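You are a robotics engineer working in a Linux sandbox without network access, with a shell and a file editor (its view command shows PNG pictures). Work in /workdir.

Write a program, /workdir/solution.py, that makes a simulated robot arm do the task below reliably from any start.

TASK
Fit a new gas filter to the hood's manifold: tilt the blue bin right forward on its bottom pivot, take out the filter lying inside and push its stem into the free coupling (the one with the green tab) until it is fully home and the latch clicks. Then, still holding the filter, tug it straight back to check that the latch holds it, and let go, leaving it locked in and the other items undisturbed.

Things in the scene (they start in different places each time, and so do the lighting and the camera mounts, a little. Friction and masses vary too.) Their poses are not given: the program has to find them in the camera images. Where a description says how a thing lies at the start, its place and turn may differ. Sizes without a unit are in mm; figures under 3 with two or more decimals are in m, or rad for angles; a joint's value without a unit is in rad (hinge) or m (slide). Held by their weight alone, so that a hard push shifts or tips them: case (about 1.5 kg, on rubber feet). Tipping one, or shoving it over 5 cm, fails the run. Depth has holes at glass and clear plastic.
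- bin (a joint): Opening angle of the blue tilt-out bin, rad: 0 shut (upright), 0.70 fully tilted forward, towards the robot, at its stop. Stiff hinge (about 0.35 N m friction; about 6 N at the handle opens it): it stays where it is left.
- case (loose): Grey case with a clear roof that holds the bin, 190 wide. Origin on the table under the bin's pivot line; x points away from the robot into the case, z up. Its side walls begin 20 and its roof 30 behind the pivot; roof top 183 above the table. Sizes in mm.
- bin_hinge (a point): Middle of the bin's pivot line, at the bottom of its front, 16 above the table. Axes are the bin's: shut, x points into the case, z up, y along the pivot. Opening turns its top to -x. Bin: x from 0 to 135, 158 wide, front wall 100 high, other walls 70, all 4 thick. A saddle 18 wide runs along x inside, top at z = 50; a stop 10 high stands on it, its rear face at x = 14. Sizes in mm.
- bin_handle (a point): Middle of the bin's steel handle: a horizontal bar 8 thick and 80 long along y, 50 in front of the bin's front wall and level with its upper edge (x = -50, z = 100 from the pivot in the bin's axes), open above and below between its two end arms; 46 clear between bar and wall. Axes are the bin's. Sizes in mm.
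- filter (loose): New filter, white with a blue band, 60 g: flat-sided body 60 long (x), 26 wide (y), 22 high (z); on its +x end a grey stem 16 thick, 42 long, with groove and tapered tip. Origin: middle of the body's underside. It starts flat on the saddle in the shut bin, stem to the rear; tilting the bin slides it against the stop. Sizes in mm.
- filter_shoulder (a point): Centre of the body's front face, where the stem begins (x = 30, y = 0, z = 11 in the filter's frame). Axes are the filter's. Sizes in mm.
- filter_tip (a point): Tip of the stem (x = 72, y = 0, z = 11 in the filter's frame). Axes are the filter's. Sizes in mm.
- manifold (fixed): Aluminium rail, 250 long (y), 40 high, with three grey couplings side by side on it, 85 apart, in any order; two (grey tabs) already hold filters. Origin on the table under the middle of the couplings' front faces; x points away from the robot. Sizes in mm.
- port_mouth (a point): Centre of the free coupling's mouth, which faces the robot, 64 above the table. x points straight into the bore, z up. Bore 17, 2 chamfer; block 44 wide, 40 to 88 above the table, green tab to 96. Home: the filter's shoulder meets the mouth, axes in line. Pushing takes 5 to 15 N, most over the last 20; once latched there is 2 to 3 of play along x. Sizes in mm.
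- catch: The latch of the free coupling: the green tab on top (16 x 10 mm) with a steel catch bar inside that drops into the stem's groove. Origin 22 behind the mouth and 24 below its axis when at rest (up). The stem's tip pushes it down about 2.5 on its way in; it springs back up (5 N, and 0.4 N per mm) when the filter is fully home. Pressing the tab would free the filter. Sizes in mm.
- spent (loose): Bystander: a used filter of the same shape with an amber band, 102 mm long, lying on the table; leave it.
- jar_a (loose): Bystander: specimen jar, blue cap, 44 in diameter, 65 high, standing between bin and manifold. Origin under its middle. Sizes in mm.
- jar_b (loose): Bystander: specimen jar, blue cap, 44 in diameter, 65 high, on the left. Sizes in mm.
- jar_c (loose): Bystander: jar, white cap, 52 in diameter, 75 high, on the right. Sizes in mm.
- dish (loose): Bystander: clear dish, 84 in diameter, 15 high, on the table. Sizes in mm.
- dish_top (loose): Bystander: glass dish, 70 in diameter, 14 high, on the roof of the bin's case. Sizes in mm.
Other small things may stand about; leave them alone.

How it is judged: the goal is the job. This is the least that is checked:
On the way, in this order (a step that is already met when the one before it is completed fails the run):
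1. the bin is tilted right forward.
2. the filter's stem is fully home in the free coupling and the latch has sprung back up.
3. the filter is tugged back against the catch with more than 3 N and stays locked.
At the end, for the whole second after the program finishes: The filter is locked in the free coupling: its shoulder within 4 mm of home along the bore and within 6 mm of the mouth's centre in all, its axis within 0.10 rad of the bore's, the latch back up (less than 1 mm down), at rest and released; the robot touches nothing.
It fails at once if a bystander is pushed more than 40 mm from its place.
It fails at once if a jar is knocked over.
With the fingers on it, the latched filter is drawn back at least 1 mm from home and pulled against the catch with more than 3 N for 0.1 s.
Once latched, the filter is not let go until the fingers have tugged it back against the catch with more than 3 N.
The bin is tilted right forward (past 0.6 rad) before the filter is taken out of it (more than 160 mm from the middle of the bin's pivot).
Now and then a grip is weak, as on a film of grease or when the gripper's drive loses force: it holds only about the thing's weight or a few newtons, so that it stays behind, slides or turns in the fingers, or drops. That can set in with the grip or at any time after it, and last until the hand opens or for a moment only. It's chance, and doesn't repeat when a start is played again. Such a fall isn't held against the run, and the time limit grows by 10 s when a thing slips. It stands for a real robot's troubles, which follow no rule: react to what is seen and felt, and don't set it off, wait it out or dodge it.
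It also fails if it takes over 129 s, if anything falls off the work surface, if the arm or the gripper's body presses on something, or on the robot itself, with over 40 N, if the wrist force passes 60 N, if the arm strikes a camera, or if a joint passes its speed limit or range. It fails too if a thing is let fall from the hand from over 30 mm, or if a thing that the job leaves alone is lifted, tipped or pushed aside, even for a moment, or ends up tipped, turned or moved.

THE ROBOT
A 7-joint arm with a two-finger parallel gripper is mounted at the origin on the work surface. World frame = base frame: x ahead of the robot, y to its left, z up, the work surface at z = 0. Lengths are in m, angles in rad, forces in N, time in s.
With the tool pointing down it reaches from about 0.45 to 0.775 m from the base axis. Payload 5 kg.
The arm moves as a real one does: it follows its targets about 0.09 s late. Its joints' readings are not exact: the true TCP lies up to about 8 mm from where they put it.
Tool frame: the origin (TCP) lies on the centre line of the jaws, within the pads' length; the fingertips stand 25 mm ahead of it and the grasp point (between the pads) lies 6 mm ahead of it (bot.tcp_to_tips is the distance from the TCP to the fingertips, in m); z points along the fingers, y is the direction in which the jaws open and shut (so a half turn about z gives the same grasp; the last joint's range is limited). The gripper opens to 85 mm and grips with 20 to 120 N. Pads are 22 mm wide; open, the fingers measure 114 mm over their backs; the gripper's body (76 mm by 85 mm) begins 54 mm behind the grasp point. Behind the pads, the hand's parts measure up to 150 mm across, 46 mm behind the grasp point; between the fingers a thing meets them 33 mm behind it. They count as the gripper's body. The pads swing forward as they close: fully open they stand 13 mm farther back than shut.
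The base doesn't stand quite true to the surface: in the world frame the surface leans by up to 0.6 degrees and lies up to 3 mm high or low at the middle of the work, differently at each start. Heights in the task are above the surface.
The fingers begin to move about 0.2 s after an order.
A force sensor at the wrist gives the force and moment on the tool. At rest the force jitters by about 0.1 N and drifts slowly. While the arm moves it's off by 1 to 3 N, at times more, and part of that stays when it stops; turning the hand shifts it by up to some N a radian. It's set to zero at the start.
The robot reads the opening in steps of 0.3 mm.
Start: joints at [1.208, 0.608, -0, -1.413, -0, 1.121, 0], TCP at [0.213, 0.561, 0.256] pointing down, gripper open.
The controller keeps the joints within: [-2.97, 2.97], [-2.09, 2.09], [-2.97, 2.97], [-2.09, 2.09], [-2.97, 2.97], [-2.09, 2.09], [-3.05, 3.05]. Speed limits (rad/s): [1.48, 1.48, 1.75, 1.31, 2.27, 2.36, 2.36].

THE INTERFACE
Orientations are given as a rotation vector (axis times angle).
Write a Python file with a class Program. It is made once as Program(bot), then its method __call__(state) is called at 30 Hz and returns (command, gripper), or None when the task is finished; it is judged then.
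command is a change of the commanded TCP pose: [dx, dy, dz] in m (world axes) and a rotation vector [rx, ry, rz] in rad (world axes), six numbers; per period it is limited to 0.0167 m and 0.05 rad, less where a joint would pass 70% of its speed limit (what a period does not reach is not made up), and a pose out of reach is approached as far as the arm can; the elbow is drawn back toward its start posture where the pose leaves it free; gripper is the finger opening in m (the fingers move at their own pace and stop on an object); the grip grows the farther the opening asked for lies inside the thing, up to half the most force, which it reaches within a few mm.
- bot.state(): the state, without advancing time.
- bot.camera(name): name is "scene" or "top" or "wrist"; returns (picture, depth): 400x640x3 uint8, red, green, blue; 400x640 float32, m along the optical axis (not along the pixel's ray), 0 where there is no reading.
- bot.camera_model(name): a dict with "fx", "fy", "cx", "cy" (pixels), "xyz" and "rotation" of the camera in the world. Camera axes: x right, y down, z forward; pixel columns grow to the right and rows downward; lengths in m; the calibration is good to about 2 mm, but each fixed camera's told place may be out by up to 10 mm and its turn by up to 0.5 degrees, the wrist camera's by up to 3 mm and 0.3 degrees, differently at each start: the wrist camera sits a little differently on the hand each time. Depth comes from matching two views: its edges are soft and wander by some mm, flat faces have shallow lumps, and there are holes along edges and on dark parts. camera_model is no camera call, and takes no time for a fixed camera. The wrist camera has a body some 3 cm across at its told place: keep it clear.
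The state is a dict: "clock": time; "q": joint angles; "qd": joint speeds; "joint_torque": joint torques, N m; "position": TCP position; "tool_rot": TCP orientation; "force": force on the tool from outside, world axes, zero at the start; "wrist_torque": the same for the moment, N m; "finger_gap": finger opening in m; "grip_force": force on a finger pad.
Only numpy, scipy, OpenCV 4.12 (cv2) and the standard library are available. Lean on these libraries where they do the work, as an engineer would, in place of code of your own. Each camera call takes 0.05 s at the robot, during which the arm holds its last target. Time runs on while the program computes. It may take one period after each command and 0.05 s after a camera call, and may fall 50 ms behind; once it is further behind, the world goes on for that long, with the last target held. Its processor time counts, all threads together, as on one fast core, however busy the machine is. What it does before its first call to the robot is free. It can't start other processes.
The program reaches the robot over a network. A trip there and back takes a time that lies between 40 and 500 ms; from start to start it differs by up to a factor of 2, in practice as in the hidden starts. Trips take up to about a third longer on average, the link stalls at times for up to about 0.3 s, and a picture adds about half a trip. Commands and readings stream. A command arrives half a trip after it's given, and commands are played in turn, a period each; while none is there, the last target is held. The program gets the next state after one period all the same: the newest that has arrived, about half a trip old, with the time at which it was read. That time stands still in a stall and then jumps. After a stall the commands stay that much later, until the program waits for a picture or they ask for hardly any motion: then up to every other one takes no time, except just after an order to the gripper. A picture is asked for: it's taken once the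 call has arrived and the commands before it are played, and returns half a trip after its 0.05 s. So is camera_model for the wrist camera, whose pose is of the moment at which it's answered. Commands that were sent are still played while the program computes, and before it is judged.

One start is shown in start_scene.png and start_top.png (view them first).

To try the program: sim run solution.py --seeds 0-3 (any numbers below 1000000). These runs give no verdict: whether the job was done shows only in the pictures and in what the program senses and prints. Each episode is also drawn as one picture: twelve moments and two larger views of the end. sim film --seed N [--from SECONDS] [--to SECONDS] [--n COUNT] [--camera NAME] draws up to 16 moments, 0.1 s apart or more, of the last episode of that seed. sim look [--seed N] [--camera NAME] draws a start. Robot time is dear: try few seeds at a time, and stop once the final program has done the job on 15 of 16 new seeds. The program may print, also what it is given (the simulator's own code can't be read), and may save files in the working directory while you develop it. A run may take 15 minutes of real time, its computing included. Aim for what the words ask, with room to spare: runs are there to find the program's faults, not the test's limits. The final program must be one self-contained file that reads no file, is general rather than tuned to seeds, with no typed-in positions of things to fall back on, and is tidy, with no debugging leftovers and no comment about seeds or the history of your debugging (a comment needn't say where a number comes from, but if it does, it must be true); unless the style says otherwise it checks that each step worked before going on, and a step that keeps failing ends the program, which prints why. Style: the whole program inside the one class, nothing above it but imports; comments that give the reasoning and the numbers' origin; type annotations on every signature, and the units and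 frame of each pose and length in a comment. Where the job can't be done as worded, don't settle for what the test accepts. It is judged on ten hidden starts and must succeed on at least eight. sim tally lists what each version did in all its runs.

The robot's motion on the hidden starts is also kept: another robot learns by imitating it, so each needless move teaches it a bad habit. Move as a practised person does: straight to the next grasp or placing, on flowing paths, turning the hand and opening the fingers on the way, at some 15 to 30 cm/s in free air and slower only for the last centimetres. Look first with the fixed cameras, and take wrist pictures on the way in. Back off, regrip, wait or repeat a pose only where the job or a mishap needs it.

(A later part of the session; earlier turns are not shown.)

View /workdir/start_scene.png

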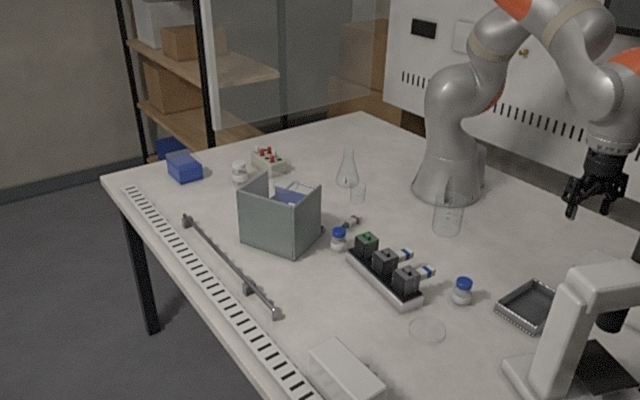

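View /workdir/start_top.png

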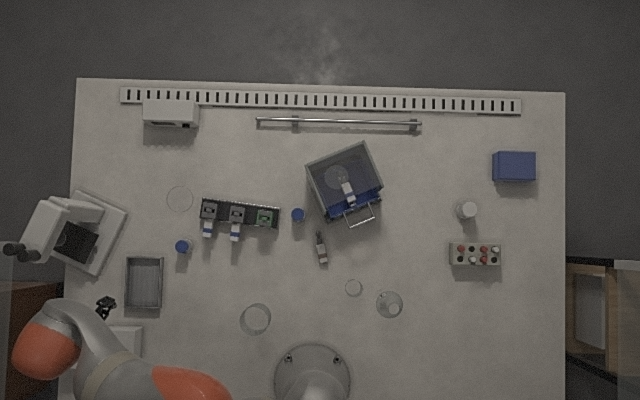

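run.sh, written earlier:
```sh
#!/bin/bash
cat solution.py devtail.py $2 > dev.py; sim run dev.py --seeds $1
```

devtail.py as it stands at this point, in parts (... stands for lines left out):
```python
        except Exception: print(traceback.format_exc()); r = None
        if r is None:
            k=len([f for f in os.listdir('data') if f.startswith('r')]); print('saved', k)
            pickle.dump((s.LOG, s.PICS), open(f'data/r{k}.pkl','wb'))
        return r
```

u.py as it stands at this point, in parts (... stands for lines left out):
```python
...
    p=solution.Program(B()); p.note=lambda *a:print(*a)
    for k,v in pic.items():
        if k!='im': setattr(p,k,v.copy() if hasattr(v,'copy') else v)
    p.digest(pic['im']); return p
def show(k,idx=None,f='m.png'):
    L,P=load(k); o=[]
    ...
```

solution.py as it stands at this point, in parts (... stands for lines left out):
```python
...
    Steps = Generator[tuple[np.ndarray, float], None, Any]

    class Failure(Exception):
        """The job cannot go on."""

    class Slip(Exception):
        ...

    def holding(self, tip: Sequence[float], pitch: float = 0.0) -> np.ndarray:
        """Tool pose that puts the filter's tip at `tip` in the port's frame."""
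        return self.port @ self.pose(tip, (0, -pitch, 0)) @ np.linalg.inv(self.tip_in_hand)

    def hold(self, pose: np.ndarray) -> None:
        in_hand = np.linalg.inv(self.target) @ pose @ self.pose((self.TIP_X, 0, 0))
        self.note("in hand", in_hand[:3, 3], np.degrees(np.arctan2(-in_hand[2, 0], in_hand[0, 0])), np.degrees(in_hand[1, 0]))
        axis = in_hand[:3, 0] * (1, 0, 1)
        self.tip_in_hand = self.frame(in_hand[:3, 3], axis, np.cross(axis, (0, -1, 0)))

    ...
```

```bash
cd /workdir; cat > solution.py <<'E'
from typing import Any, Callable, Generator, Optional, Sequence

import cv2
import numpy as np
from scipy.interpolate import BSpline
from scipy.optimize import least_squares
from scipy.spatial import KDTree
from scipy.spatial.transform import Rotation


class Program:
    """Tilts the bin open, takes out the filter, latches it in the green coupling and tugs it.

    Lengths are in m, angles in rad, forces in N and times in s; tables that end in "/ 1000" are
    written in mm. A pose is a 4x4 matrix, in the world frame unless its comment names another.
    The frames are:
      tool    at the TCP, z along the fingers, y across the jaws, the wrist camera on its +x side
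      hinge   middle of the bin's pivot, x into the case, z up; "bin" is this frame, tilted
      filter  centre of the body (on the stem's axis), x along the stem, y across the 26 mm width
      port    centre of the free coupling's mouth, x into the bore, z up
    "Depth" of the stem is its tip's x in the port frame. The job is a generator that yields one
    command a period. A shape is a table of rounded boxes: x from, to, y from, to, z from, to, radius.
    """

    Steps = Generator[tuple[np.ndarray, float], None, Any]

    class Failure(Exception):
        """The job cannot go on."""

    class Mishap(Exception):
        """The filter slipped, fell or jammed; another try may work."""

    PERIOD = 1 / 30
    TRIES = 5

    # The arm. Its lengths were checked against the joint and TCP readings.
    DOWN = np.diag([1.0, -1.0, -1.0, 1.0])  # turns a z-up frame into a tool pointing down
    SHOULDER = np.array([0.0, 0.0, 0.36])  # world
    WRIST_TO_TCP = 0.2744
    REACH = (0.42, 0.79)  # shoulder to wrist; the elbow's limit is at 0.412, a straight arm 0.82

    # The bin, in its own frame. Sizes are the task's; the saddle's length and the stop's
    # thickness are estimates from wrist pictures.
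    BIN_STOP = 0.70
    PIVOT_HEIGHT = 0.016  # above the table
    HANDLE = np.array([-0.050, 0.0, 0.100])
    BIN_FRONT = np.array([[-54, -46, -44, 44, 96, 104, 4],  # bar
                          [-54, 4, -44, -36, 96, 104, 4],  # its arms
                          [-54, 4, 36, 44, 96, 104, 4],
                          [0, 4, -79, 79, 0, 100, 0]]) / 1000  # front wall
    BIN = np.vstack([BIN_FRONT, np.array([[0, 135, -79, 79, 0, 4, 0],  # floor
                                          [0, 135, -79, -75, 0, 70, 0],  # side and rear walls
                                          [0, 135, 75, 79, 0, 70, 0],
                                          [131, 135, -79, 79, 0, 70, 0],
                                          [4, 95, -9, 9, 0, 50, 0],  # saddle
                                          [4, 14, -9, 9, 50, 60, 0]]) / 1000])  # stop
    OVER_CASE = 0.24  # world z of the TCP at which fingers and filter clear the roof's dish (0.197)

    # The filter, in its own frame. The band's middle and the stem's profile (x, radius) were
    # measured in wrist pictures.
    BODY = np.array([[-30, 30, -13, 13, -11, 11, 2]]) / 1000
    STEM = np.array([[30, 46, 46.5, 56.5, 57, 62, 72], [8, 8, 4.5, 4.5, 8, 8, 4]]) / 1000
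    TIP_X = 0.072
    BAND_X = -0.0075
    GRIP = 0.015  # an opening far enough inside the body to give the full 60 N
    # The hand leans over the stem by this much. Square to the filter in the tilted bin, the wrist
    # would come too near the shoulder; much more lean would bring the hand down on the coupling.
    LEAN = 0.44

    # The coupling.
    PORT_HEIGHT = 0.064  # of the bore above the table
    STRIP_Z = 0.0253  # port frame: top of the two green strips along the block's edges, measured
    HOME = 0.042  # depth of the stem when the shoulder meets the mouth

    def __init__(self, bot: Any) -> None:
        self.bot = bot
        self.state = bot.state()
        self.target = self.tool()  # tool pose last commanded
        self.opening = 0.085  # finger opening last commanded
        self.rest_force = np.zeros(3)  # world; what the sensor reads when nothing is touched
        self.hinge = self.port = np.eye(4)  # both are found by survey()
        self.tilt = 0.0  # the bin's opening angle
        self.tip_in_hand = np.eye(4)  # tool frame: the held filter's axes at the tip of its stem
        self.steps = self.job()

    def __call__(self, state: dict) -> Optional[tuple[np.ndarray, float]]:
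        self.state = state
        try:
            return next(self.steps)
        except StopIteration:
            print("Done: the filter is locked in and has held a tug.")
        except self.Failure as why:
            print(f"Giving up: {why}.")
        return None

    # ------------------------------------------------------------------ the job

    def job(self) -> Steps:
        self.survey()
        yield from self.open_bin()
        for _ in range(self.TRIES):
            try:
                if not self.holding():
                    yield from self.pick((yield from self.search()))
                if not self.in_bore():
                    yield from self.present()
                yield from self.lock()
                yield from self.release()
                return
            except self.Mishap as why:
                print(f"At {self.state['clock']:.1f} s {why}; trying again.")
                if not self.holding():
                    self.opening = 0.06
                    yield from self.pause(0.5)  # a fallen filter comes to rest
                    yield from self.look()
        raise self.Failure(f"the filter was not locked in after {self.TRIES} tries")

    def open_bin(self) -> Steps:
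        """Pulls the handle round its arc; ends with a picture of the filter from above its grasp."""
        self.opening = 0.028  # 10 mm to spare on each side of the bar
        view = self.within_reach(self.raised(self.handle_arc()[0], 0.085))
        yield from self.glide([self.raised(view, 0.05), view])
        yield from self.look()
        self.find_handle()
        for _ in range(self.TRIES):
            arc = self.handle_arc()
            self.opening = 0.028
            # A light grip (about 20 N) lets the round bar turn between the pads as the bin tilts.
            yield from self.glide([*self.overhead(arc[0]), arc[0]], 0.16, opening=0.0065)
            yield from self.wait(lambda: self.state["finger_gap"] < 0.011)
            if self.state["finger_gap"] < 0.011:
                # The fingers open only a little here: the bin's front wall now leans close to them.
                yield from self.glide(arc[1:], 0.07, opening=0.018)
            self.opening = 0.018
            yield from self.wait(lambda: self.state["finger_gap"] > 0.011)
            view = self.bin_view()
            midway = self.between(self.target, view, 0.3)
            midway[2, 3] = view[2, 3]
            yield from self.glide([self.raised(self.target, 0.045), midway, view], opening=0.046, opening_at=0.5)
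            yield from self.look()
            self.find_tilt()
            if self.tilt > self.BIN_STOP - 0.05:
                return
            print(f"The bin is tilted only {self.tilt:.2f} rad; pulling again.")
        raise self.Failure("the bin does not tilt right forward")

    def search(self) -> Steps:
        """Returns the loose filter's pose: from the last picture or, failing that, from higher up."""
        places = (self.target[:3, 3], self.world(self.hinge, np.array([-0.07, 0, 0])),
                  self.world(self.port, np.array([-0.07, 0, 0])))  # world
        pose = self.find_loose_filter()
        for x, y, _ in places:
            if pose is None:
                view = self.within_reach(self.pose((x, y, self.OVER_CASE), (0, 0, np.arctan2(y, x))) @ self.DOWN)
                yield from self.glide([*self.overhead(view), view])
                yield from self.look()
                pose = self.find_loose_filter()
        if pose is None:
            raise self.Failure("the filter is nowhere to be seen")
        return pose

    def pick(self, pose: np.ndarray) -> Steps:
        """Grips the filter that lies at `pose`."""
        grasp, self.opening = self.plan_grasp(pose)
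        route = [*self.overhead(grasp), self.before(grasp, 0.035), grasp]
        yield from self.glide(route, 0.16, opening=self.GRIP)
        yield from self.grip()
        self.note_hold(pose)

    def present(self) -> Steps:
        """Carries the filter to the coupling and lines it up, its tip 2 mm short of the mouth."""
        # One picture on the way in shows both the stem and the coupling, so the errors of the
        # joint readings and of the camera's mount all but cancel. For it the tip is 50 mm above
        # the bore, and the hand nearly upright so that the camera sees past the tip.
        pitches = np.linspace(max(self.lean() - 0.19, 0), 0, 6)
        pitch = next((p for p in pitches if self.reachable(self.tip_at((-0.004, 0, 0.05), p))), 0)
        view = self.within_reach(self.tip_at((-0.004, 0, 0.05), pitch))
        route = self.out_of_bin(view) if self.in_bin() else self.overhead(view)
        yield from self.glide([*route, view], carrying=True)
        yield from self.look()
        self.check_hold()
        self.rest_force = self.state["force"]
        self.find_port()
        expected = self.tip_in_hand[:3, 3]
        seen = self.find_held_filter()
        # The camera's mount alone can account for 3 mm; twice that is a slip.
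        slipped = not seen or np.linalg.norm((self.tip_in_hand[:3, 3] - expected)[::2]) > 0.006
        if slipped or not self.firm() or not self.reachable(self.tip_at((-0.011, 0, 0))):
            yield from self.set_down(seen)
            raise self.Mishap("the filter sat badly in the fingers and was put down")
        route = [self.tip_at((-0.010, 0, 0.03), pitch / 2), self.tip_at((-0.011, 0, 0)), self.tip_at((-0.002, 0, 0))]
        yield from self.glide(route, 0.12, carrying=True)

    def lock(self) -> Steps:
        """Pushes the filter home and tugs it; a picture tells what to do if either is not felt."""
        for _ in range(self.TRIES):
            home = yield from self.push()
            if home and (yield from self.tug()):
                return
            self.target = self.tip_at((self.depth_at(self.tool()), 0, 0), self.pitch_in_port(), ease=self.target)
        raise self.Failure("the latch does not hold the filter")
E
python3 - <<'E'
s=open('/workdir/solution.py').read()
s=s[:s.index("    def lock(self)")]
s+='''    def lock(self) -> Steps:
        """Pushes the filter home and tugs it; a picture tells what to do if either is not felt."""
        for _ in range(self.TRIES):
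            home = yield from self.push()
            if home and (yield from self.tug()):
                return
            felt = self.depth_at(self.tool())
            yield from self.glide([self.tip_at((felt, 0, 0))])  # takes the load off
            yield from self.look()
            self.check_hold()
            depth = self.seen_depth()
            # A filter that may have latched (3 mm of play, 1 of doubt) is tugged before all else.
            if not home and depth > self.HOME - 0.004 and (yield from self.tug()):
                return
            # The stem's thick root, 26 mm from the tip, must be in the bore before it can be let go.
            if not depth > 0.029:
                yield from self.glide([self.tip_at((min(felt - np.nan_to_num(depth, nan=felt), felt) - 0.015, 0, 0))], 0.05, carrying=True)
                if abs(depth - felt) < 0.003 and self.firm():
                    raise self.Mishap("the stem jammed")
                yield from self.look()
                yield from self.set_down(self.find_held_filter())
                raise self.Mishap("the filter slid in the fingers and was put down")
            print(f"At {self.state['clock']:.1f} s the stem is {depth * 1000:.0f} mm in but not proved locked; regripping.")
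            yield from self.let_go(0.032)
            yield from self.glide([self.tip_at((depth, 0, 0))], 0.05, opening=self.GRIP)
            yield from self.grip()
        raise self.Failure("the latch does not hold the filter")

    def push(self) -> Steps:
        """Pushes along the bore; returns whether the shoulder was felt to meet the mouth."""
        # Readings come up to half a second late, too late to stop on force alone. But the arm gives
        # about 1 mm per 12 N (measured), so the target's lead over the last reading bounds the force.
        depth = self.depth_at(self.target)
        deadline = self.state["clock"] + 10
        while self.state["clock"] < deadline and self.holding():
            felt = self.depth_at(self.tool())
            if -self.pull() > 20:  # more than the 15 N that sliding in may take
                return felt > self.HOME - 0.004
            if felt > self.HOME + 0.004:
                break
            # Until the tip is in the mouth it might strike the block; then the way is free to home.
            limit = felt + 0.0035 if felt < 0.003 else max(self.HOME + 0.001, felt + 0.0026)
            speed = np.interp(depth, (0.004, 0.012, 0.033, 0.040), (0.009, 0.03, 0.03, 0.007))
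            depth = max(depth, min(depth + speed * self.PERIOD, limit, self.HOME + 0.005))
            yield self.step(self.tip_at((depth, 0, 0)))
        return False

    def tug(self) -> Steps:
        """Draws the filter back through the latch's play; returns whether the catch stopped it."""
        home, depth = self.depth_at(self.tool()), self.depth_at(self.target)
        slack_at = start = self.state["clock"]
        while self.state["clock"] < start + 5 and self.holding():
            felt = self.depth_at(self.tool())
            if felt < home - 0.006:  # twice the play: the filter or the fingers are sliding
                break
            # 10 N leaves well over 3 N for the catch after the bore's drag (about 2 N, measured).
            if self.pull() < 10 or felt > home - 0.0015:
                slack_at = self.state["clock"]
                depth = min(depth, max(depth - 0.012 * self.PERIOD, min(home - 0.0042, felt - 0.0016)))
            elif self.state["clock"] > slack_at + 0.2:
                return True
            yield self.step(self.tip_at((depth, 0, 0)))
        return False

    def release(self) -> Steps:
        """Eases off the tug, lets go, lifts the hand clear and checks that the filter stayed."""
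        yield from self.glide([self.tip_at((self.depth_at(self.tool()) + 0.0005, 0, 0))], opening=0.046)
        yield from self.let_go(0.046)
        yield from self.glide([self.within_reach(self.raised(self.target, 0.06))], 0.2)
        yield from self.look()
        self.find_port()
        if not self.seen_depth() > self.HOME - 0.005:  # 3 mm of play, 2 of doubt
            raise self.Mishap("the filter was not home when let go")

    def set_down(self, seen: bool) -> Steps:
        """Lays a badly held filter on a free patch of table, to be gripped afresh."""
        self.check_hold()
        # Unseen, it is taken to hang from the pads. The hand levels it as far as it can lean; the
        # rest of the droop goes as the hand swings down about the tip, which rests on the table.
        tip = self.tip_in_hand[:3, 3] if seen else np.array([0, 0, 0.095])  # tool frame
        held_lean = self.lean() if seen else -np.pi / 2
        lean = np.clip(held_lean, 0, self.LEAN)
        pads = np.array([0, 0, self.bot.tcp_to_tips - 0.012])  # tool frame: where the filter pivots
        length = np.linalg.norm(tip - pads)
        for spot in self.free_spots():
            # At the end the pads' middle is 21 mm up: their tips stay clear of the table.
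            route = [spot @ self.pose((length * (1 - np.cos(droop)), 0, 0.021 + length * np.sin(droop)), (0, lean, 0))
                     @ self.DOWN @ self.pose(-pads) for droop in np.linspace(np.clip(lean - held_lean, 0, np.pi / 2), 0, 4)]
            if all(map(self.reachable, route)):
                break
        else:
            raise self.Failure("there is no free place to put the filter down")
        yield from self.glide([*self.overhead(route[0]), self.raised(route[0], 0.03), *route], 0.1, carrying=True)
        yield from self.let_go(0.046)
        yield from self.glide([self.raised(self.target, 0.09)], 0.2)

    # ------------------------------------------------------------------ the fingers

    def holding(self) -> bool:
        """Whether something of the filter's width (22 or 26 mm) keeps the closing fingers apart."""
        return self.opening == self.GRIP and 0.018 < self.state["finger_gap"] < 0.030

    def firm(self) -> bool:
        return self.holding() and self.state["grip_force"] > 30

    def check_hold(self) -> None:
        if not self.holding():
            raise self.Mishap("the filter left the fingers")

    def grip(self) -> Steps:
        for _ in range(self.TRIES):
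            self.opening = self.GRIP
            self.rest_force = self.state["force"]
            yield from self.wait(self.firm)
            if self.firm():
                return
            if not self.holding():
                yield from self.let_go(0.046)
                yield from self.glide([self.within_reach(self.before(self.target, 0.07))], 0.16)
                raise self.Mishap("the fingers missed the filter")
            print(f"At {self.state['clock']:.1f} s the grip is weak; gripping again.")
            yield from self.let_go(0.032)
        raise self.Failure("the gripper does not grip firmly")

    def let_go(self, opening: float) -> Steps:
        self.opening = opening
        yield from self.wait(lambda: self.state["finger_gap"] > 0.030)
        if self.state["finger_gap"] <= 0.030:
            raise self.Failure("the fingers do not open")

    def note_hold(self, pose: np.ndarray) -> None:
        """Records how the filter at `pose` sits in the hand. The pads keep it square to the jaws."""
        tip = np.linalg.inv(self.target) @ pose @ self.pose((self.TIP_X, 0, 0))  # tool frame
        axis = tip[:3, 0] * (1, 0, 1)
        self.tip_in_hand = self.frame(tip[:3, 3], axis, np.cross(axis, (0, -1, 0)))

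    def lean(self) -> float:
        """How far the hand leans over the stem when the held filter is level."""
        return float(np.arctan2(-self.tip_in_hand[2, 0], self.tip_in_hand[0, 0]))

    def tip_at(self, tip: Sequence[float], pitch: float = 0.0) -> np.ndarray:
        """The tool pose that puts the stem's tip at `tip` (port frame), pointing up by `pitch`."""
        return self.port @ self.pose(tip, (0, -pitch, 0)) @ np.linalg.inv(self.tip_in_hand)

    def depth_at(self, tool: np.ndarray) -> float:
        """The stem's depth with the tool at that pose, if the filter has not slipped."""
        return float(self.local(self.port, (tool @ self.tip_in_hand)[:3, 3])[0])

    def pull(self) -> float:
        """The force with which the hand draws the filter out of the bore; negative for a push."""
        return float((self.state["force"] - self.rest_force) @ self.port[:3, 0])

    def in_bore(self) -> bool:
        x, y, z = self.local(self.port, (self.target @ self.tip_in_hand)[:3, 3])
        return 0 < x < self.HOME + 0.005 and np.hypot(y, z) < 0.012

    def in_bin(self) -> bool:
        return bool(self.shape_distance(np.array([[0, 0.135, -0.079, 0.079, 0, 0.1, 0]]),
                                        self.local(self.bin_pose(), self.target[None, :3, 3]))[0] < 0.01)

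    # ------------------------------------------------------------------ planning

    def bin_pose(self, tilt: Optional[float] = None) -> np.ndarray:
        return self.hinge @ self.pose(rotvec=(0, -(self.tilt if tilt is None else tilt), 0))

    def handle_arc(self) -> list[np.ndarray]:
        """Tool poses that carry the bar, 8 mm behind the fingertips, from where it is to the stop."""
        def grasp(tilt: float, sideways: float, outward: float) -> np.ndarray:
            bar = self.local(self.hinge, self.world(self.bin_pose(tilt), self.HANDLE))  # hinge frame
            return (self.hinge @ self.pose(bar, (0, outward, 0)) @ self.pose(rotvec=(sideways, 0, 0))
                    @ self.pose((0, 0, self.bot.tcp_to_tips - 0.008), (0, 0, np.pi / 2)) @ self.DOWN)

        # The arc may end too near the base for an upright hand. Leaning along the bar is then
        # better than leaning outward, which brings the fingers nearer to the bin's front wall.
        leans = [(sideways, outward) for sideways in np.arange(-12, 13) * 0.05 for outward in np.arange(8) * 0.03]
        for lean in sorted(leans, key=lambda lean: np.hypot(lean[0], 4 * lean[1])):
            if self.reachable(grasp(self.BIN_STOP, *lean)):
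                return [grasp(tilt, *lean) for tilt in np.linspace(self.tilt, self.BIN_STOP + 0.005, 12)]
        raise self.Failure("the bin's handle is out of reach")

    def grasps(self, pose: np.ndarray) -> Generator[np.ndarray, None, None]:
        """Reachable tool poses that grip the filter at `pose` by two opposite sides, best first."""
        sides = sorted((pose @ self.pose(rotvec=(quarter * np.pi / 2, 0, 0)) for quarter in range(4)),
                       key=lambda side: -side[2, 2])
        leans = sorted(self.LEAN + np.arange(-26, 6) * 0.04, key=lambda lean: abs(lean - self.LEAN - 0.01))
        # Filter frame: with the fingertips at x = -8 mm the pads are near the centre of mass, and
        # the fingers stay 10 mm from the coupling. The pads' lowest corner (they are 22 mm wide)
        # is 4 mm above the underside, which covers the 3 mm by which the camera may be out.
        for side in sides[:2]:
            for along, roll in ((-0.008, 0), (-0.018, 0), (-0.008, 0.25), (-0.008, -0.25)):
                for lean in leans:
                    tips = (along, 0, -0.007 + 0.011 * abs(np.sin(lean)) + 0.02 * abs(roll))
                    grasp = (side @ self.pose(rotvec=(roll, 0, 0)) @ self.pose(tips, (0, lean, 0))
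                             @ self.pose((0, 0, self.bot.tcp_to_tips - 0.001)) @ self.DOWN)
                    if grasp[2, 2] < -0.6 and self.reachable(grasp):
                        yield grasp

    def plan_grasp(self, pose: np.ndarray) -> tuple[np.ndarray, float]:
        """The best grasp (tool pose, opening) for which the hand meets nothing in the last picture."""
        points = self.points[self.solid & self.beyond_hand]  # world
        points = points[np.linalg.norm(points - pose[:3, 3], axis=1) < 0.17]
        points = points[self.filter_distance(self.local(pose, points)) > 0.004]
        points = points[np.unique(np.rint(points / 0.005), axis=0, return_index=True)[1]]

        def clearance(grasp: np.ndarray, opening: float) -> float:
            # The +y half of the hand in the tool frame, from the task's sizes and wrist pictures.
            gap = opening * 500
            hand = np.array([[-11, 11, gap, gap + 9, 5, 24, 0], [-11, 11, gap, gap + 15, -12, 5, 0],  # pad
                             [-13, 13, gap, gap + 32, -48, -12, 4], [-18, 18, -gap, gap, -48, -27, 0],  # links
                             [-38, 38, -43, 43, -200, -48, 4], [63, 93, -23, 23, -133, -103, 0]]) / 1000  # body, camera
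            folded = np.vstack([self.local(tool, points) for tool in (grasp, self.before(grasp, 0.03))])
            folded[:, 1] = np.abs(folded[:, 1])
            return float(np.partition(self.shape_distance(hand, folded), 2)[2])  # two strays are let pass

        tight = []
        for grasp in self.grasps(pose):
            for opening in (0.046, 0.035):
                tight.append((clearance(grasp, opening), grasp, opening))
                if tight[-1][0] > 0.0015:
                    return grasp, opening
        room, grasp, opening = max(tight, key=lambda option: option[0], default=(-1, None, None))
        if room < -0.002:
            raise self.Failure("the filter lies where the hand cannot get at it")
        return grasp, opening

    def bin_view(self) -> np.ndarray:
        """The tool pose 70 mm above the grasp of a filter that rests against the open bin's stop."""
        grasp = next(self.grasps(self.bin_pose(self.BIN_STOP) @ self.pose((0.044, 0, 0.061))), None)
        if grasp is None:
            raise self.Failure("the inside of the bin is out of reach")
        return self.within_reach(self.raised(grasp, 0.07))

    def out_of_bin(self, goal: np.ndarray) -> list[np.ndarray]:
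        """Tool poses that lead from the grasp in the bin towards the tool pose `goal`."""
        # Square off the saddle first, which also draws the stem out from under the roof. The hand
        # rights itself as far as the elbow needs.
        lift = self.pose(0.05 * self.bin_pose()[:3, 2]) @ self.target
        lifts = [lift @ self.pose(rotvec=(0, -angle, 0)) for angle in np.arange(0, 0.4, 0.02)]
        lift = next(filter(self.reachable, lifts), self.within_reach(lift))
        # Then up in front of the roof, staying that high until the hand is past the case's side.
        front = np.array([-0.06, 0, self.OVER_CASE - 0.025])  # hinge frame
        aside = (self.local(self.hinge, goal[:3, 3]) - front) * (1, 1, 0)
        clear = self.within_reach(self.hinge @ self.pose(front) @ self.DOWN)
        share = min(1, 0.17 / abs(aside[1]))
        past = self.between(clear, goal, share)
        past[2, 3] = clear[2, 3]
        return [lift, clear, past]

    def overhead(self, goal: np.ndarray) -> list[np.ndarray]:
        """Tool poses above the present one and above `goal`, high enough for what lies between."""
        line = self.local(self.hinge, np.linspace(self.target[:3, 3], goal[:3, 3], 12))  # hinge frame
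        height = max(self.target[2, 3], goal[2, 3])  # world z
        if np.linalg.norm((line[-1] - line[0])[:2]) > 0.05:
            by_case = ((np.abs(line[:, 1]) < 0.17) & (line[:, 0] > -0.15)).any()
            height = max(height, self.OVER_CASE if by_case else 0.14)  # the tabs stand 0.096 high
        return [self.within_reach(self.raised(pose, height - pose[2, 3])) for pose in (self.target, goal)]

    def free_spots(self) -> list[np.ndarray]:
        """Poses on the table with room for the filter and the hand, nearest to the coupling first."""
        offsets = np.mgrid[-0.21:-0.11:0.02, -0.24:0.25:0.02].reshape(2, -1).T  # port frame
        spots = [self.on_table(self.port @ self.pose((x, y, 0)), 0)
                 for x, y in sorted(offsets, key=np.linalg.norm)]
        # Room along the whole filter: 55 mm covers the open fingers and the top camera's error.
        # The open bin's handle was not in that picture, so its middle is kept 110 mm away.
        bar = self.world(self.bin_pose(), self.HANDLE)
        return [spot for spot in spots if np.linalg.norm((spot[:3, 3] - bar)[:2]) > 0.11
                and self.clutter.query(self.world(spot, np.array([[-0.01, 0, 0], [0.05, 0, 0]]))[:, :2])[0].min() > 0.055]

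    def reachable(self, tool: np.ndarray) -> bool:
        wrist = tool[:3, 3] - self.WRIST_TO_TCP * tool[:3, 2]
        return self.REACH[0] <= np.linalg.norm(wrist - self.SHOULDER) <= self.REACH[1]

    def within_reach(self, tool: np.ndarray) -> np.ndarray:
        """The tool pose, raised as far as the elbow's limit needs."""
        return next(filter(self.reachable, (self.raised(tool, rise) for rise in np.arange(0, 0.2, 0.005))), tool)

    # ------------------------------------------------------------------ moving

    def tool(self) -> np.ndarray:
        """The tool pose last read."""
        return self.pose(self.state["position"], self.state["tool_rot"])

    def step(self, target: np.ndarray) -> tuple[np.ndarray, float]:
        """The command that makes the tool pose `target` the arm's target."""
        turn = Rotation.from_matrix(target[:3, :3] @ self.target[:3, :3].T).as_rotvec()
        command = np.concatenate([target[:3, 3] - self.target[:3, 3], turn])
        self.target = target
        return command, self.opening

    def pause(self, seconds: float) -> Steps:
        for _ in range(round(seconds / self.PERIOD)):
            yield self.step(self.target)

    def wait(self, ready: Callable[[], bool]) -> Steps:
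        """Holds still until `ready`, at most 2 s: a slow trip, a stall and the fingers' own time."""
        deadline = self.state["clock"] + 2
        while not ready() and self.state["clock"] < deadline:
            yield self.step(self.target)

    def glide(self, poses: Sequence[np.ndarray], speed: float = 0.28, carrying: bool = False,
              opening: Optional[float] = None, opening_at: float = 1.0) -> Steps:
        """Follows path(). `opening` is ordered at the share `opening_at` of the way, and at the
        latest 5 periods before the end, as the fingers take 0.2 s to start."""
        targets = self.path(poses, speed)
        at_start = self.state["force"]
        for index, target in enumerate(targets):
            if opening is not None and index >= min(opening_at * len(targets), len(targets) - 5):
                self.opening = opening
            if np.linalg.norm(self.state["force"]) > np.linalg.norm(at_start) + 30:
                raise self.Failure("the hand ran into something")
            if carrying:
                self.check_hold()
            yield self.step(target)

    def path(self, poses: Sequence[np.ndarray], speed: float) -> np.ndarray:
        """Tool poses, one a period, that round the corners `poses` and come to rest on the last."""
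        degree = min(2, len(poses))
        knots = np.pad(np.linspace(0, 1, len(poses) + 2 - degree), degree, mode="edge")
        spline = BSpline(knots, self.to_polar(np.array([self.target, *poses])), degree)
        places = np.linspace(0, 1, 150)
        polar = spline(places)
        samples = self.from_polar(polar)
        tcp = samples[:, :3, 3]
        wrist = tcp - self.WRIST_TO_TCP * samples[:, :3, 2]
        # Each piece takes as long as its tightest limit needs. The limits on the wrist keep the
        # joints under 70% of their speeds, beyond which the controller drops part of a command.
        durations = np.max([
            np.linalg.norm(np.diff(tcp, axis=0), axis=1) / speed,
            np.linalg.norm(np.diff(wrist, axis=0), axis=1) / 0.32,  # m/s
            np.abs(np.diff(np.linalg.norm(wrist - self.SHOULDER, axis=1))) / 0.17,  # m/s, the elbow's part
            np.linalg.norm(np.diff(polar[:, 3:], axis=0), axis=1) / 1.2,  # rad/s
            np.abs(np.diff(polar[:, 1] + polar[:, 3])) / 1.2,  # rad/s, about the vertical
            np.sqrt(np.append(np.linalg.norm(np.diff(tcp, 2, axis=0), axis=1), 0) / 1.2),  # m/s2 in bends
        ], axis=0)
        times = np.append(0, np.cumsum(durations + 1e-6))
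        # An even pace, smoothed over 0.43 s for a gentle start and stop.
        progress = np.cumsum(np.convolve(np.ones(int(times[-1] / self.PERIOD) + 1), np.hanning(15)[1:-1]))
        return self.from_polar(spline(np.interp(progress / progress[-1] * times[-1], times, places)))

    def to_polar(self, poses: np.ndarray) -> np.ndarray:
        """Tool poses as rows of radius, bearing, z, and the hand's twist from the bearing, pitch and
        roll. Blending these keeps away from the base and from the last joint's limit."""
        x, y, z = poses[:, :3, 3].T
        bearing = np.arctan2(y, x)
        yaw, pitch, roll = Rotation.from_matrix((poses @ self.DOWN)[:, :3, :3]).as_euler("ZYX").T
        return np.column_stack([np.hypot(x, y), bearing, z, (yaw - bearing + np.pi) % (2 * np.pi) - np.pi, pitch, roll])

    def from_polar(self, rows: np.ndarray) -> np.ndarray:
        radius, bearing, z, twist, pitch, roll = rows.T
        poses = np.tile(np.eye(4), (len(rows), 1, 1))
        poses[:, :3, :3] = Rotation.from_euler("ZYX", np.column_stack([bearing + twist, pitch, roll])).as_matrix()
        poses[:, :3, 3] = np.column_stack([radius * np.cos(bearing), radius * np.sin(bearing), z])
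        return poses @ self.DOWN

    def between(self, start: np.ndarray, end: np.ndarray, share: float) -> np.ndarray:
        """The tool pose that `share` of the way from `start` to `end`."""
        return self.from_polar(np.array([[1 - share, share]]) @ self.to_polar(np.array([start, end])))[0]

    # ------------------------------------------------------------------ seeing

    def look(self) -> Steps:
        """Takes a wrist picture once the arm, which follows 0.09 s late, has settled."""
        yield from self.pause(0.07)
        picture, depth = self.bot.camera("wrist")
        self.state = self.bot.state()
        self.target = self.tool()  # also makes good any part of a command that the controller dropped
        self.digest(picture, depth, self.wrist_lens, self.target @ self.wrist_mount)

    def digest(self, picture: np.ndarray, depth: np.ndarray, lens: dict, camera: np.ndarray) -> None:
        """Keeps a picture from the camera pose `camera` as per-pixel points, colours and heights."""
        self.depth, self.lens, self.camera = depth, lens, camera
        rows, columns = np.indices(depth.shape)
        rays = np.dstack([(columns - lens["cx"]) / lens["fx"], (rows - lens["cy"]) / lens["fy"], np.ones(depth.shape)])
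        self.rays = rays @ camera[:3, :3].T  # world
        self.points = camera[:3, 3] + self.rays * depth[..., None]  # world
        # Points on a step in depth float between two surfaces.
        steps = cv2.morphologyEx(cv2.medianBlur(depth, 3), cv2.MORPH_GRADIENT, np.ones((3, 3)))
        self.solid = steps < 0.04 * depth
        self.beyond_hand = (self.points - self.target[:3, 3]) @ self.target[:3, 2] > self.bot.tcp_to_tips + 0.005
        # Colours are ratios, as the lighting varies; the 20 keeps noise in dark parts from counting.
        red, green, blue = cv2.split(cv2.GaussianBlur(picture.astype(np.float32), (0, 0), 0.7))
        self.greenness = (green - np.maximum(red, blue)) / (green + 20)
        self.blue = blue - red > 0.25 * (blue + 20)
        # The table is fitted in every picture: its lean and the camera's both show in it.
        flat = self.points[::5, ::5][depth[::5, ::5] > 0]
        flat = flat[np.hypot(flat[:, 0], flat[:, 1]) < 0.85]
        terms = np.column_stack([flat[:, :2], np.ones(len(flat))])
        plane = np.zeros(3)
        for margin in (0.025, 0.008, 0.004, 0.002):
            near = np.abs(flat[:, 2] - terms @ plane) < margin
            plane = np.linalg.lstsq(terms[near], flat[near, 2], rcond=None)[0]
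        self.table = self.frame(np.array([0, 0, plane[2]]), np.array([1, 0, 0]), np.append(-plane[:2], 1))
        self.heights = np.where(depth > 0, (self.points - self.table[:3, 3]) @ self.table[:3, 2], np.nan)

    def pixels(self, points: np.ndarray) -> tuple[np.ndarray, np.ndarray, np.ndarray]:
        """Row, column and depth at which world points appear in the last picture."""
        x, y, z = np.moveaxis(self.local(self.camera, points), -1, 0)
        rows = np.rint(y / z * self.lens["fy"] + self.lens["cy"]).clip(0, self.depth.shape[0] - 1)
        columns = np.rint(x / z * self.lens["fx"] + self.lens["cx"]).clip(0, self.depth.shape[1] - 1)
        return rows.astype(int), columns.astype(int), z

    def on_table(self, pose: np.ndarray, height: float) -> np.ndarray:
        """`pose` stood square to the table, `height` above it."""
        x, y, _ = self.local(self.table, pose[:3, 3])
        return self.frame(self.world(self.table, np.array([x, y, height])), pose[:3, 0], self.table[:3, 2])

    def survey(self) -> None:
        """Finds the case and the free coupling in the top camera's picture, to within some 15 mm."""
        self.wrist_lens = self.bot.camera_model("wrist")
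        told = self.pose(self.wrist_lens["xyz"], self.wrist_lens["rotation"])
        self.wrist_mount = np.linalg.inv(self.target) @ told  # tool frame
        lens = self.bot.camera_model("top")
        self.digest(*self.bot.camera("top"), lens, self.pose(lens["xyz"], lens["rotation"]))
        holes = cv2.morphologyEx((self.depth == 0).astype(np.uint8), cv2.MORPH_OPEN, np.ones((7, 7)))
        relief = cv2.medianBlur(np.nan_to_num(self.heights, nan=0.04).clip(0, 0.1).astype(np.float32), 3)
        self.find_case(holes)
        self.find_manifold(relief)
        # World x, y of all that stands on the table; glass shows as holes, placed at table level.
        feet = np.where(self.depth[..., None] > 0, self.points,
                        self.camera[:3, 3] - self.rays * self.camera[2, 3] / self.rays[..., 2:])
        self.clutter = KDTree(feet[::2, ::2][cv2.medianBlur(relief, 5)[::2, ::2] > 0.011][:, :2])

    def find_case(self, holes: np.ndarray) -> None:
        """The clear roof leaves a hole in the depth, 140 mm (measured) by 190 mm, 183 mm up."""
        x, y = np.mgrid[-35:36, -50:51] * 3  # mm from the roof's middle
        roof = ((abs(x) <= 70) & (abs(y) <= 95)).astype(np.float32)
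        _, _, stats, centres = cv2.connectedComponentsWithStats(holes)
        found = []
        for area, (column, row) in zip(stats[1:, cv2.CC_STAT_AREA], centres[1:].astype(int)):
            ray = self.rays[row, column]
            middle = self.camera[:3, 3] + ray * (0.183 - self.camera[2, 3]) / ray[2]  # world
            if area > 2000 and np.hypot(*middle[:2]) < 0.85:  # the roof covers some 3300 pixels
                found.append(self.match(holes.astype(np.float32), roof, 0.183, middle))
        score, pose = max(found, key=lambda result: result[0], default=(0, None))
        if score < 0.6:
            raise self.Failure("the case's roof is not to be seen from above")
        self.hinge = pose @ self.pose((-0.100, 0, self.PIVOT_HEIGHT - 0.183))  # the roof starts 30 mm in

    def find_manifold(self, relief: np.ndarray) -> None:
        """Matches the manifold's heights about the greenest raised spot, for each place of the free coupling."""
        raised = (self.heights > 0.03) & (self.heights < 0.12) & (np.linalg.norm(self.points[..., :2], axis=2) < 0.85)
        green = cv2.GaussianBlur(np.where(raised, self.greenness, 0).clip(0), (0, 0), 4)
        spot = self.points[raised][green[raised].argmax()]  # world
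        x, y = np.mgrid[-28:29, -75:76] * 3  # mm, port frame
        found = []
        for free in (-85, 0, 85):
            taken = [place - free for place in (-85, 0, 85) if place != free]
            heights = np.where((x > -3) & (x < 57) & (abs(y + free) < 125), 0.04, 0)  # rail
            for place in (0, *taken):
                heights[(x >= 0) & (x < 48) & (abs(y - place) < 22)] = 0.088  # block
            for place in taken:
                heights[(x >= -60) & (x < 0) & (abs(y - place) < 13)] = 0.075  # fitted filter
            found.append((*self.match(relief, heights.astype(np.float32), 0.07, spot), taken))
        score, pose, taken = max(found, key=lambda result: result[0])
        if score < 0.5:
            raise self.Failure("no manifold with a green coupling is to be seen from above")
        self.port = self.on_table(pose, self.PORT_HEIGHT)
        self.taken_y = np.array(taken) / 1000  # port frame: where the other two filters are

    def match(self, image: np.ndarray, template: np.ndarray, height: float,
              around: np.ndarray) -> tuple[float, np.ndarray]:
        """Score and pose of a plan-view template (3 mm cells) laid over a per-pixel image: `height`
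        above the table, within 48 mm of the world point `around`, its x away from the robot."""
        half = np.array(template.shape) // 2
        size = half + 16
        grid = np.dstack([*np.mgrid[-size[0]:size[0] + 1, -size[1]:size[1] + 1] * 0.003, np.zeros(2 * size + 1)])

        def tried(yaw: float) -> tuple[float, np.ndarray, float]:
            plan = self.on_table(self.pose(around, (0, 0, yaw)), height)
            rows, columns, _ = self.pixels(self.world(plan, grid))
            scores = cv2.matchTemplate(image[rows, columns], template, cv2.TM_CCOEFF_NORMED)
            _, score, _, (column, row) = cv2.minMaxLoc(scores)
            return score, plan @ self.pose(grid[row + half[0], column + half[1]]), yaw

        rough = max(map(tried, np.radians(np.arange(-60, 61, 6))), key=lambda result: result[0])[2]
        return max(map(tried, rough + np.radians(np.arange(-3, 4))), key=lambda result: result[0])[:2]

    def find_handle(self) -> None:
        """Corrects the hinge from the shut bin's handle and the top of its front wall."""
        hinge = rough = self.on_table(self.hinge, self.PIVOT_HEIGHT)
        points = self.points[np.abs(self.heights - self.PIVOT_HEIGHT - self.HANDLE[2]) < 0.008]
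        x, y, _ = self.local(rough, points).T
        points = points[(x > -0.09) & (x < 0.03) & (np.abs(y) < 0.065)]  # leaves out the case's walls
        for noise in (0.01, 0.002):
            hinge = self.fit(hinge, points, lambda p: self.shape_distance(self.BIN_FRONT, p), (0, 1, 5), noise)
        if np.mean(np.abs(self.shape_distance(self.BIN_FRONT, self.local(hinge, points))) < 0.003) < 0.7:
            raise self.Failure("the bin's handle is not where the case is")
        # The top camera is out by about as much at the manifold.
        self.port = self.pose((hinge[:3, 3] - rough[:3, 3]) * (1, 1, 0)) @ self.port
        self.port = self.on_table(self.port, self.PORT_HEIGHT)
        self.hinge = hinge

    def find_tilt(self) -> None:
        """Measures the bin's tilt, and the hinge anew, as the case may have shifted."""
        points = self.points[self.beyond_hand & (self.heights > 0.004)][::9]
        points = points[(np.abs(self.local(self.hinge, points)) < (0.15, 0.085, 0.16)).all(axis=1)]

        def misfit(tilt: float) -> float:
            distances = self.shape_distance(self.BIN, self.local(self.bin_pose(tilt), points[::8]))
            return float(np.minimum(np.abs(distances), 0.005).sum())

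        start = self.bin_pose(min(np.linspace(0, self.BIN_STOP, 15), key=misfit))
        seen = self.fit(start, points, lambda p: self.shape_distance(self.BIN, p), range(6), 0.001)
        self.tilt = float(np.arcsin(seen[:3, 0] @ self.table[:3, 2]))
        self.hinge = seen @ self.pose(rotvec=(0, self.tilt, 0))

    def find_port(self) -> None:
        """Corrects the port from the green strips, which start at the mouth 20 mm to either side."""
        green = self.greenness > 0.15
        level = np.abs(self.heights - self.PORT_HEIGHT - self.STRIP_Z) < 0.003
        points = self.points[green & level]
        points = points[np.linalg.norm(points - self.port[:3, 3], axis=1) < 0.09]
        if len(points) < 100:
            raise self.Failure("the green coupling is not in the wrist camera's view")
        top = np.median(self.local(self.table, points)[:, 2])  # above the table
        port = self.on_table(self.port, top - self.STRIP_Z)
        middle = np.percentile(self.local(port, points)[:, 1], (2, 98)).mean()
        # Colour edges are sharper than depth's: each green pixel's ray is cut with the strips' plane.
        rays = self.rays[green & ~(self.heights > top + 0.003)] @ port[:3, :3]  # port frame, without the tab
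        eye = self.local(port, self.camera[:3, 3])
        x, y, _ = (eye + rays * (self.STRIP_Z - eye[2]) / rays[:, 2:]).T
        strips = (np.abs(np.abs(y - middle) - 0.020) < 0.006) & (np.abs(x) < 0.07)
        x, y, side = x[strips], y[strips], np.sign(y[strips] - middle)
        if min(np.sum(side < 0), np.sum(side > 0)) < 40:
            raise self.Failure("the green coupling's strips cannot be made out")
        fronts, backs = np.transpose([np.percentile(x[side == which], (0.5, 99.5)) for which in (-1, 1)])
        inner = (x > fronts.max() + 0.002) & (x < backs.min() - 0.002)
        terms = np.column_stack([np.ones_like(x), x - fronts.mean(), side])
        across, slope, _ = np.linalg.lstsq(terms[inner], y[inner], rcond=None)[0]
        # Strips cut short by the picture's edge give a worse heading than the top camera did.
        yaw = np.arctan(slope) if backs.min() - fronts.max() > 0.015 else 0
        self.port = port @ self.pose((fronts.mean(), across, 0), (0, 0, yaw))

    def seen_depth(self) -> float:
        """The stem's depth, from the place of the blue band; NaN if no band is before the mouth."""
        x, y, z = self.local(self.port, self.points[self.blue & self.solid]).T
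        x = x[(x > -0.1) & (x < -0.02) & (np.abs(y) < 0.009) & (np.abs(z - 0.012) < 0.012)]
        return float(np.percentile(x, (5, 95)).mean() - self.BAND_X + self.TIP_X) if len(x) > 40 else np.nan

    def find_loose_filter(self) -> Optional[np.ndarray]:
        """The pose of a blue-banded filter that is neither of the two already fitted."""
        region = self.beyond_hand & (self.heights > 0.004)
        points = self.points[region]
        x, y, z = self.local(self.port, points).T
        keep = ~((np.abs(x + 0.03) < 0.05) & (z > -0.02) & (np.abs(y[:, None] - self.taken_y).min(axis=1) < 0.03))
        keep &= self.shape_distance(self.BIN, self.local(self.bin_pose(), points)) > 0.004
        region[region] = keep
        return self.find_filter(region, (0.026, 0.022))

    def find_held_filter(self) -> bool:
        """Measures how the filter sits in the hand; returns whether it could be seen."""
        region = np.linalg.norm(self.points - self.target[:3, 3], axis=2) < 0.11
        region[region] = np.abs(self.local(self.target, self.points[region])[:, 1]) < 0.018
        # The pads sink in by about 1 mm, so 23 mm parts the two widths.
        pose = self.find_filter(region, (0.026 if self.state["finger_gap"] > 0.023 else 0.022,))
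        if pose is not None:
            self.note_hold(pose)
        return pose is not None

    def find_filter(self, region: np.ndarray, widths: Sequence[float]) -> Optional[np.ndarray]:
        """The filter's pose within a pixel mask, given the widths that the face in view may have."""
        region = region & self.solid
        points = self.points[region]
        blue = cv2.morphologyEx((region & self.blue).astype(np.uint8), cv2.MORPH_OPEN, np.ones((3, 3)))
        _, labels, stats, _ = cv2.connectedComponentsWithStats(blue)
        best, most = None, 0
        for label in 1 + np.flatnonzero(stats[1:, cv2.CC_STAT_AREA] > 40):
            band = self.points[labels == label]
            if not 0.015 < np.linalg.norm(np.ptp(band, axis=0)) < 0.06:  # the band is 14 x 26 x 22 mm
                continue
            face = self.largest_face(band)
            for width in widths:
                # The body's section is 26 + 22 mm, so a face lies (48 mm - its width) / 2 off the axis.
                offset = 0.024 - width / 2
                guesses = [face @ self.pose(rotvec=(0, 0, yaw)) @ self.pose((-self.BAND_X, 0, -offset))
                           for yaw in np.arange(24) * np.pi / 12]
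                scores = [self.agreement(guess, offset) for guess in guesses]
                if max(scores) < 0.5:
                    continue
                roll = self.pose(rotvec=(0 if width > 0.024 else np.pi / 2, 0, 0))
                pose = guesses[np.argmax(scores)] @ roll
                near = points[np.linalg.norm(points - pose[:3, 3], axis=1) < 0.08]
                for margin in (0.008, 0.003):
                    close = near[self.filter_distance(self.local(pose, near)) < margin]
                    pose = self.fit(pose, close, self.filter_distance, range(6), 0.0007)
                # Along the axis the band's edges tell more than the depth does.
                pose = pose @ self.pose((np.percentile(self.local(pose, band)[:, 0], (5, 95)).mean() - self.BAND_X, 0, 0))
                fitting = np.sum(np.abs(self.filter_distance(self.local(pose, near))) < 0.0008)
                if self.agreement(pose @ roll.T, offset) > 0.65 and fitting > most:
                    best, most = pose, fitting
        return best

    def largest_face(self, points: np.ndarray) -> np.ndarray:
        """A pose amid the largest flat part of the world points (by RANSAC), z towards the camera."""
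        a, b, c = points[np.random.default_rng(0).integers(len(points), size=(3, 60))]
        normals = np.cross(b - a, c - a)
        normals /= np.linalg.norm(normals, axis=1, keepdims=True) + 1e-12
        on_plane = (np.abs(points @ normals.T - (a * normals).sum(axis=1)) < 0.001) & normals.any(axis=1)
        face = points[on_plane[:, on_plane.sum(axis=0).argmax()]]
        centre = face.mean(axis=0)
        _, short, normal = np.linalg.svd(face - centre, full_matrices=False)[2]
        return self.frame(centre, short, normal * np.sign(normal @ (self.camera[:3, 3] - centre)))

    def agreement(self, pose: np.ndarray, offset: float) -> float:
        """The share of spots on a filter's stem and on its face at z = `offset` whose depth and
        colour in the picture are as they would be with the filter at `pose`."""
        spots = np.array([(x, y, offset) for x in np.arange(-0.026, 0.027, 0.004) for y in (-0.007, 0, 0.007)]
                         + [(x, 0, 0.008) for x in (0.034, 0.038, 0.042, 0.059, 0.062)])  # in that pose's frame
        rows, columns, depth = self.pixels(self.world(pose, spots))
        from_band = np.abs(spots[:, 0] - self.BAND_X)  # the band's half width is 7 mm; 2 are left open
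        colour = np.where(self.blue[rows, columns], from_band < 0.009, from_band > 0.005)
        return float(np.mean(colour & (np.abs(self.depth[rows, columns] - depth) < 0.004)))

    # ------------------------------------------------------------------ geometry

    def fit(self, start: np.ndarray, points: np.ndarray, distance: Callable[[np.ndarray], np.ndarray],
            free: Sequence[int], noise: float) -> np.ndarray:
        """The pose near `start` that lays a surface on world points. `distance` gives their distance
        from it in its own frame, `free` picks from x, y, z and the three turns, and points much
        farther off than `noise` count little."""
        if len(points) < 30:
            raise self.Failure("the wrist camera does not see what the hand has come to")
        points = self.local(start, points[::len(points) // 800 + 1])

        def moved(values: np.ndarray) -> np.ndarray:
            change = np.zeros(6)
            change[list(free)] = values
            return self.pose(change[:3] * 0.01, change[3:] * 0.2)  # a unit of either moves points by about 10 mm

        best = least_squares(lambda values: distance(self.local(moved(values), points)) / noise,
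                             np.zeros(len(free)), loss="cauchy", ftol=1e-4, max_nfev=25)
        return start @ moved(best.x)

    def filter_distance(self, points: np.ndarray) -> np.ndarray:
        """Signed distance of points in the filter frame from its surface."""
        x = points[:, 0]
        radial = np.hypot(points[:, 1], points[:, 2]) - np.interp(x, *self.STEM)
        return np.minimum(self.shape_distance(self.BODY, points), np.max([radial, x - self.TIP_X, -x], axis=0))

    @staticmethod
    def shape_distance(shape: np.ndarray, points: np.ndarray) -> np.ndarray:
        """Signed distance of points from a shape, both in the same frame; negative inside."""
        low, high, radius = shape[:, 0:6:2, None], shape[:, 1:6:2, None], shape[:, 6:]
        beyond = np.abs(np.ascontiguousarray(points.T) - (low + high) / 2) - (high - low) / 2 + radius[:, None]
        outside = np.linalg.norm(np.maximum(beyond, 0), axis=1)
        return (outside + np.minimum(beyond.max(axis=1), 0) - radius).min(axis=0)

    def raised(self, pose: np.ndarray, rise: float) -> np.ndarray:
        """`pose` moved along the world's z."""
        return self.pose((0, 0, rise)) @ pose

    def before(self, grasp: np.ndarray, distance: float) -> np.ndarray:
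        """The tool pose `distance` short of `grasp`, as nearly straight above as the pads' plane allows."""
        up = np.array([0, 0, 1]) - grasp[2, 1] * grasp[:3, 1]  # world
        return self.pose(distance * up / np.linalg.norm(up)) @ grasp

    @staticmethod
    def pose(xyz: Sequence[float] = (0, 0, 0), rotvec: Sequence[float] = (0, 0, 0)) -> np.ndarray:
        matrix = np.eye(4)
        matrix[:3, :3] = Rotation.from_rotvec(rotvec).as_matrix()
        matrix[:3, 3] = xyz
        return matrix

    @staticmethod
    def frame(origin: np.ndarray, x_hint: np.ndarray, z_axis: np.ndarray) -> np.ndarray:
        """The pose at `origin` with that z axis and its x axis as near to `x_hint` as can be."""
        z = z_axis / np.linalg.norm(z_axis)
        y = np.cross(z, x_hint)
        y /= np.linalg.norm(y)
        return np.vstack([np.column_stack([np.cross(y, z), y, z, origin]), [0, 0, 0, 1]])

    @staticmethod
    def local(pose: np.ndarray, points: np.ndarray) -> np.ndarray:
        """World points in the frame of `pose`."""
        return (points - pose[:3, 3]) @ pose[:3, :3]

    @staticmethod
    def world(pose: np.ndarray, points: np.ndarray) -> np.ndarray:
        """Points in the frame of `pose`, in the world."""
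        return points @ pose[:3, :3].T + pose[:3, 3]
'''
s=s.replace('''                yield from self.glide([self.tip_at((min(felt - np.nan_to_num(depth, nan=felt), felt) - 0.015, 0, 0))], 0.05, carrying=True)
''','''                slid = max(felt - depth, 0) if depth > 0 else 0
                yield from self.glide([self.tip_at((min(slid, 0.02) - 0.015, 0, 0))], 0.05, carrying=True)
''')
open('/workdir/solution.py','w').write(s)
E
cat > devtail.py <<'E'

import pickle, os, traceback
np.set_printoptions(precision=4, suppress=True, linewidth=170)
Base = Program
class Program(Base):
    def __init__(s, bot):
        s.LOG=[]; s.PICS=[]; s.N=[]; s.phase=''; super().__init__(bot)
    def digest(s, picture, depth, lens, camera):
        s.PICS.append(dict(im=picture, depth=depth, lens=lens, camera=camera, state=s.state, target=s.target.copy(), opening=s.opening,
            **{k:np.copy(getattr(s,k)) for k in ('hinge','tilt','port','tip_in_hand','taken_y') if hasattr(s,k)}))
        super().digest(picture, depth, lens, camera)
    def look(s):
        T=s.target; yield from super().look()
        e=np.linalg.norm(T[:3,3]-s.target[:3,3])
        if e>.0005: s.N.append(f'LOST {e*1e3:.1f}')
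    def find_handle(s):
        h=s.hinge; super().find_handle(); s.N.append(f'hinge {s.hinge[:2,3].round(2)} d{(s.local(h,s.hinge[:3,3])*1e3).round(0)}')
    def find_tilt(s):
        h=s.hinge; super().find_tilt(); s.N.append(f'tilt {s.tilt:.3f} d{(s.local(h,s.hinge[:3,3])*1e3).round(1)}')
    def find_port(s):
        h=s.port; super().find_port(); s.N.append(f'port d{(s.local(h,s.port[:3,3])*1e3).round(1)} {np.degrees(s.port[:3,0]@h[:3,1]):.1f}deg')
    def note_hold(s,p):
        super().note_hold(p); s.N.append(f'hold {(s.tip_in_hand[:3,3]*1e3).round(1)} {np.degrees(s.lean()):.1f}')
    def seen_depth(s):
        d=super().seen_depth(); s.N.append(f'seen {d*1e3:.1f}'); return d
    def plan_grasp(s,p):
        g,o=super().plan_grasp(p); s.N.append(f'grasp {o} inbin {(s.local(s.bin_pose(),p[:3,3])*1e3).round(0)}'); return g,o
    def push(s):
        s.phase='push'; r=yield from super().push(); F=(s.state['force']-s.rest_force)@s.port[:3,:3]; s.N.append(f'push {r} {s.depth_at(s.tool())*1e3:.1f} F{F.round(0)}'); s.phase=''; return r
    def tug(s):
        s.phase='tug'; r=yield from super().tug(); s.N.append(f'tug {r} {s.depth_at(s.tool())*1e3:.1f} {s.pull():.0f}N'); s.phase=''; return r
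    def fault(s, r): return r
    def __call__(s, st):
        s.LOG.append((st, s.target.copy(), s.opening, s.port.copy(), s.tip_in_hand, s.hinge))
        try: r = super().__call__(st)
        except Exception: print(traceback.format_exc()); r = None
        if r is None:
            Q=np.array([l[0]['q'] for l in s.LOG])
            print(' | '.join(s.N), f'| q4 {Q[:,3].min():.3f} q6 {Q[:,5].min():.2f} q7 {abs(Q[:,6]).max():.2f}')
            k=len([f for f in os.listdir('data') if f.startswith('r')]); 
            while True:
                try: f=open(f'data/r{k}.pkl','xb'); break
                except FileExistsError: k+=1
            print('saved', k); pickle.dump((s.LOG, s.PICS), f); f.close()
            return None
        return s.fault(r)
E
sed -i "s/p.digest(pic\['im'\])/p.digest(pic['im'],pic['depth'],pic['lens'],pic['camera'])/" u.py
./run.sh 5; ./run.sh 11
```

```text
seed 5: ran (24.52 s, 0.27 s of it while the program computed)
  peaks (forces smoothed over 0.04 s; joint_speed as a share of its limit): {'wrist_N': 30.23, 'joint_speed': 0.61}
  printed:
    Done: the filter is locked in and has held a tug.
    hinge [ 0.46 -0.14] d[ 1.  4. -4.] | tilt 0.680 d[ 2.4 -6.1  0.1] | grasp 0.046 inbin [44.  5. 61.] | hold [ 70.1  -0.  -14.6] 27.5 | port d[ 2.8  0.1 -3.6] 2.8deg | hold [ 69.7  -0.5 -14.5] 27.7 | push True 41.2 F[-20.   5.   0.] | tug True 38.0 13N | port d[0.2 0.9 0.2] -0.9deg | seen 37.5 | q4 -2.085 q6 0.38 q7 2.31
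    saved 2
seed 5 drawn, picture: /workdir/pics/film_16_5.png
1 run
seed 11: ran (23.96 s, 0.28 s of it while the program computed)
  peaks (forces smoothed over 0.04 s; joint_speed as a share of its limit): {'wrist_N': 28.56, 'joint_speed': 0.54}
  printed:
    Done: the filter is locked in and has held a tug.
    hinge [0.53 0.26] d[ 8.  2. -2.] | tilt 0.683 d[-1.8  1.1 -0.7] | grasp 0.046 inbin [44.  3. 61.] | hold [ 71.4   0.  -12.2] 25.2 | port d[-4.3  6.4 -0.1] 1.0deg | hold [ 71.4  -0.4 -12. ] 25.3 | push True 42.5 F[-22.   7.   8.] | tug True 39.0 14N | port d[0.7 0.7 1. ] 0.1deg | seen 37.3 | q4 -1.990 q6 0.58 q7 0.90
    saved 3
seed 11 drawn, picture: /workdir/pics/film_17_11.png
1 run
```

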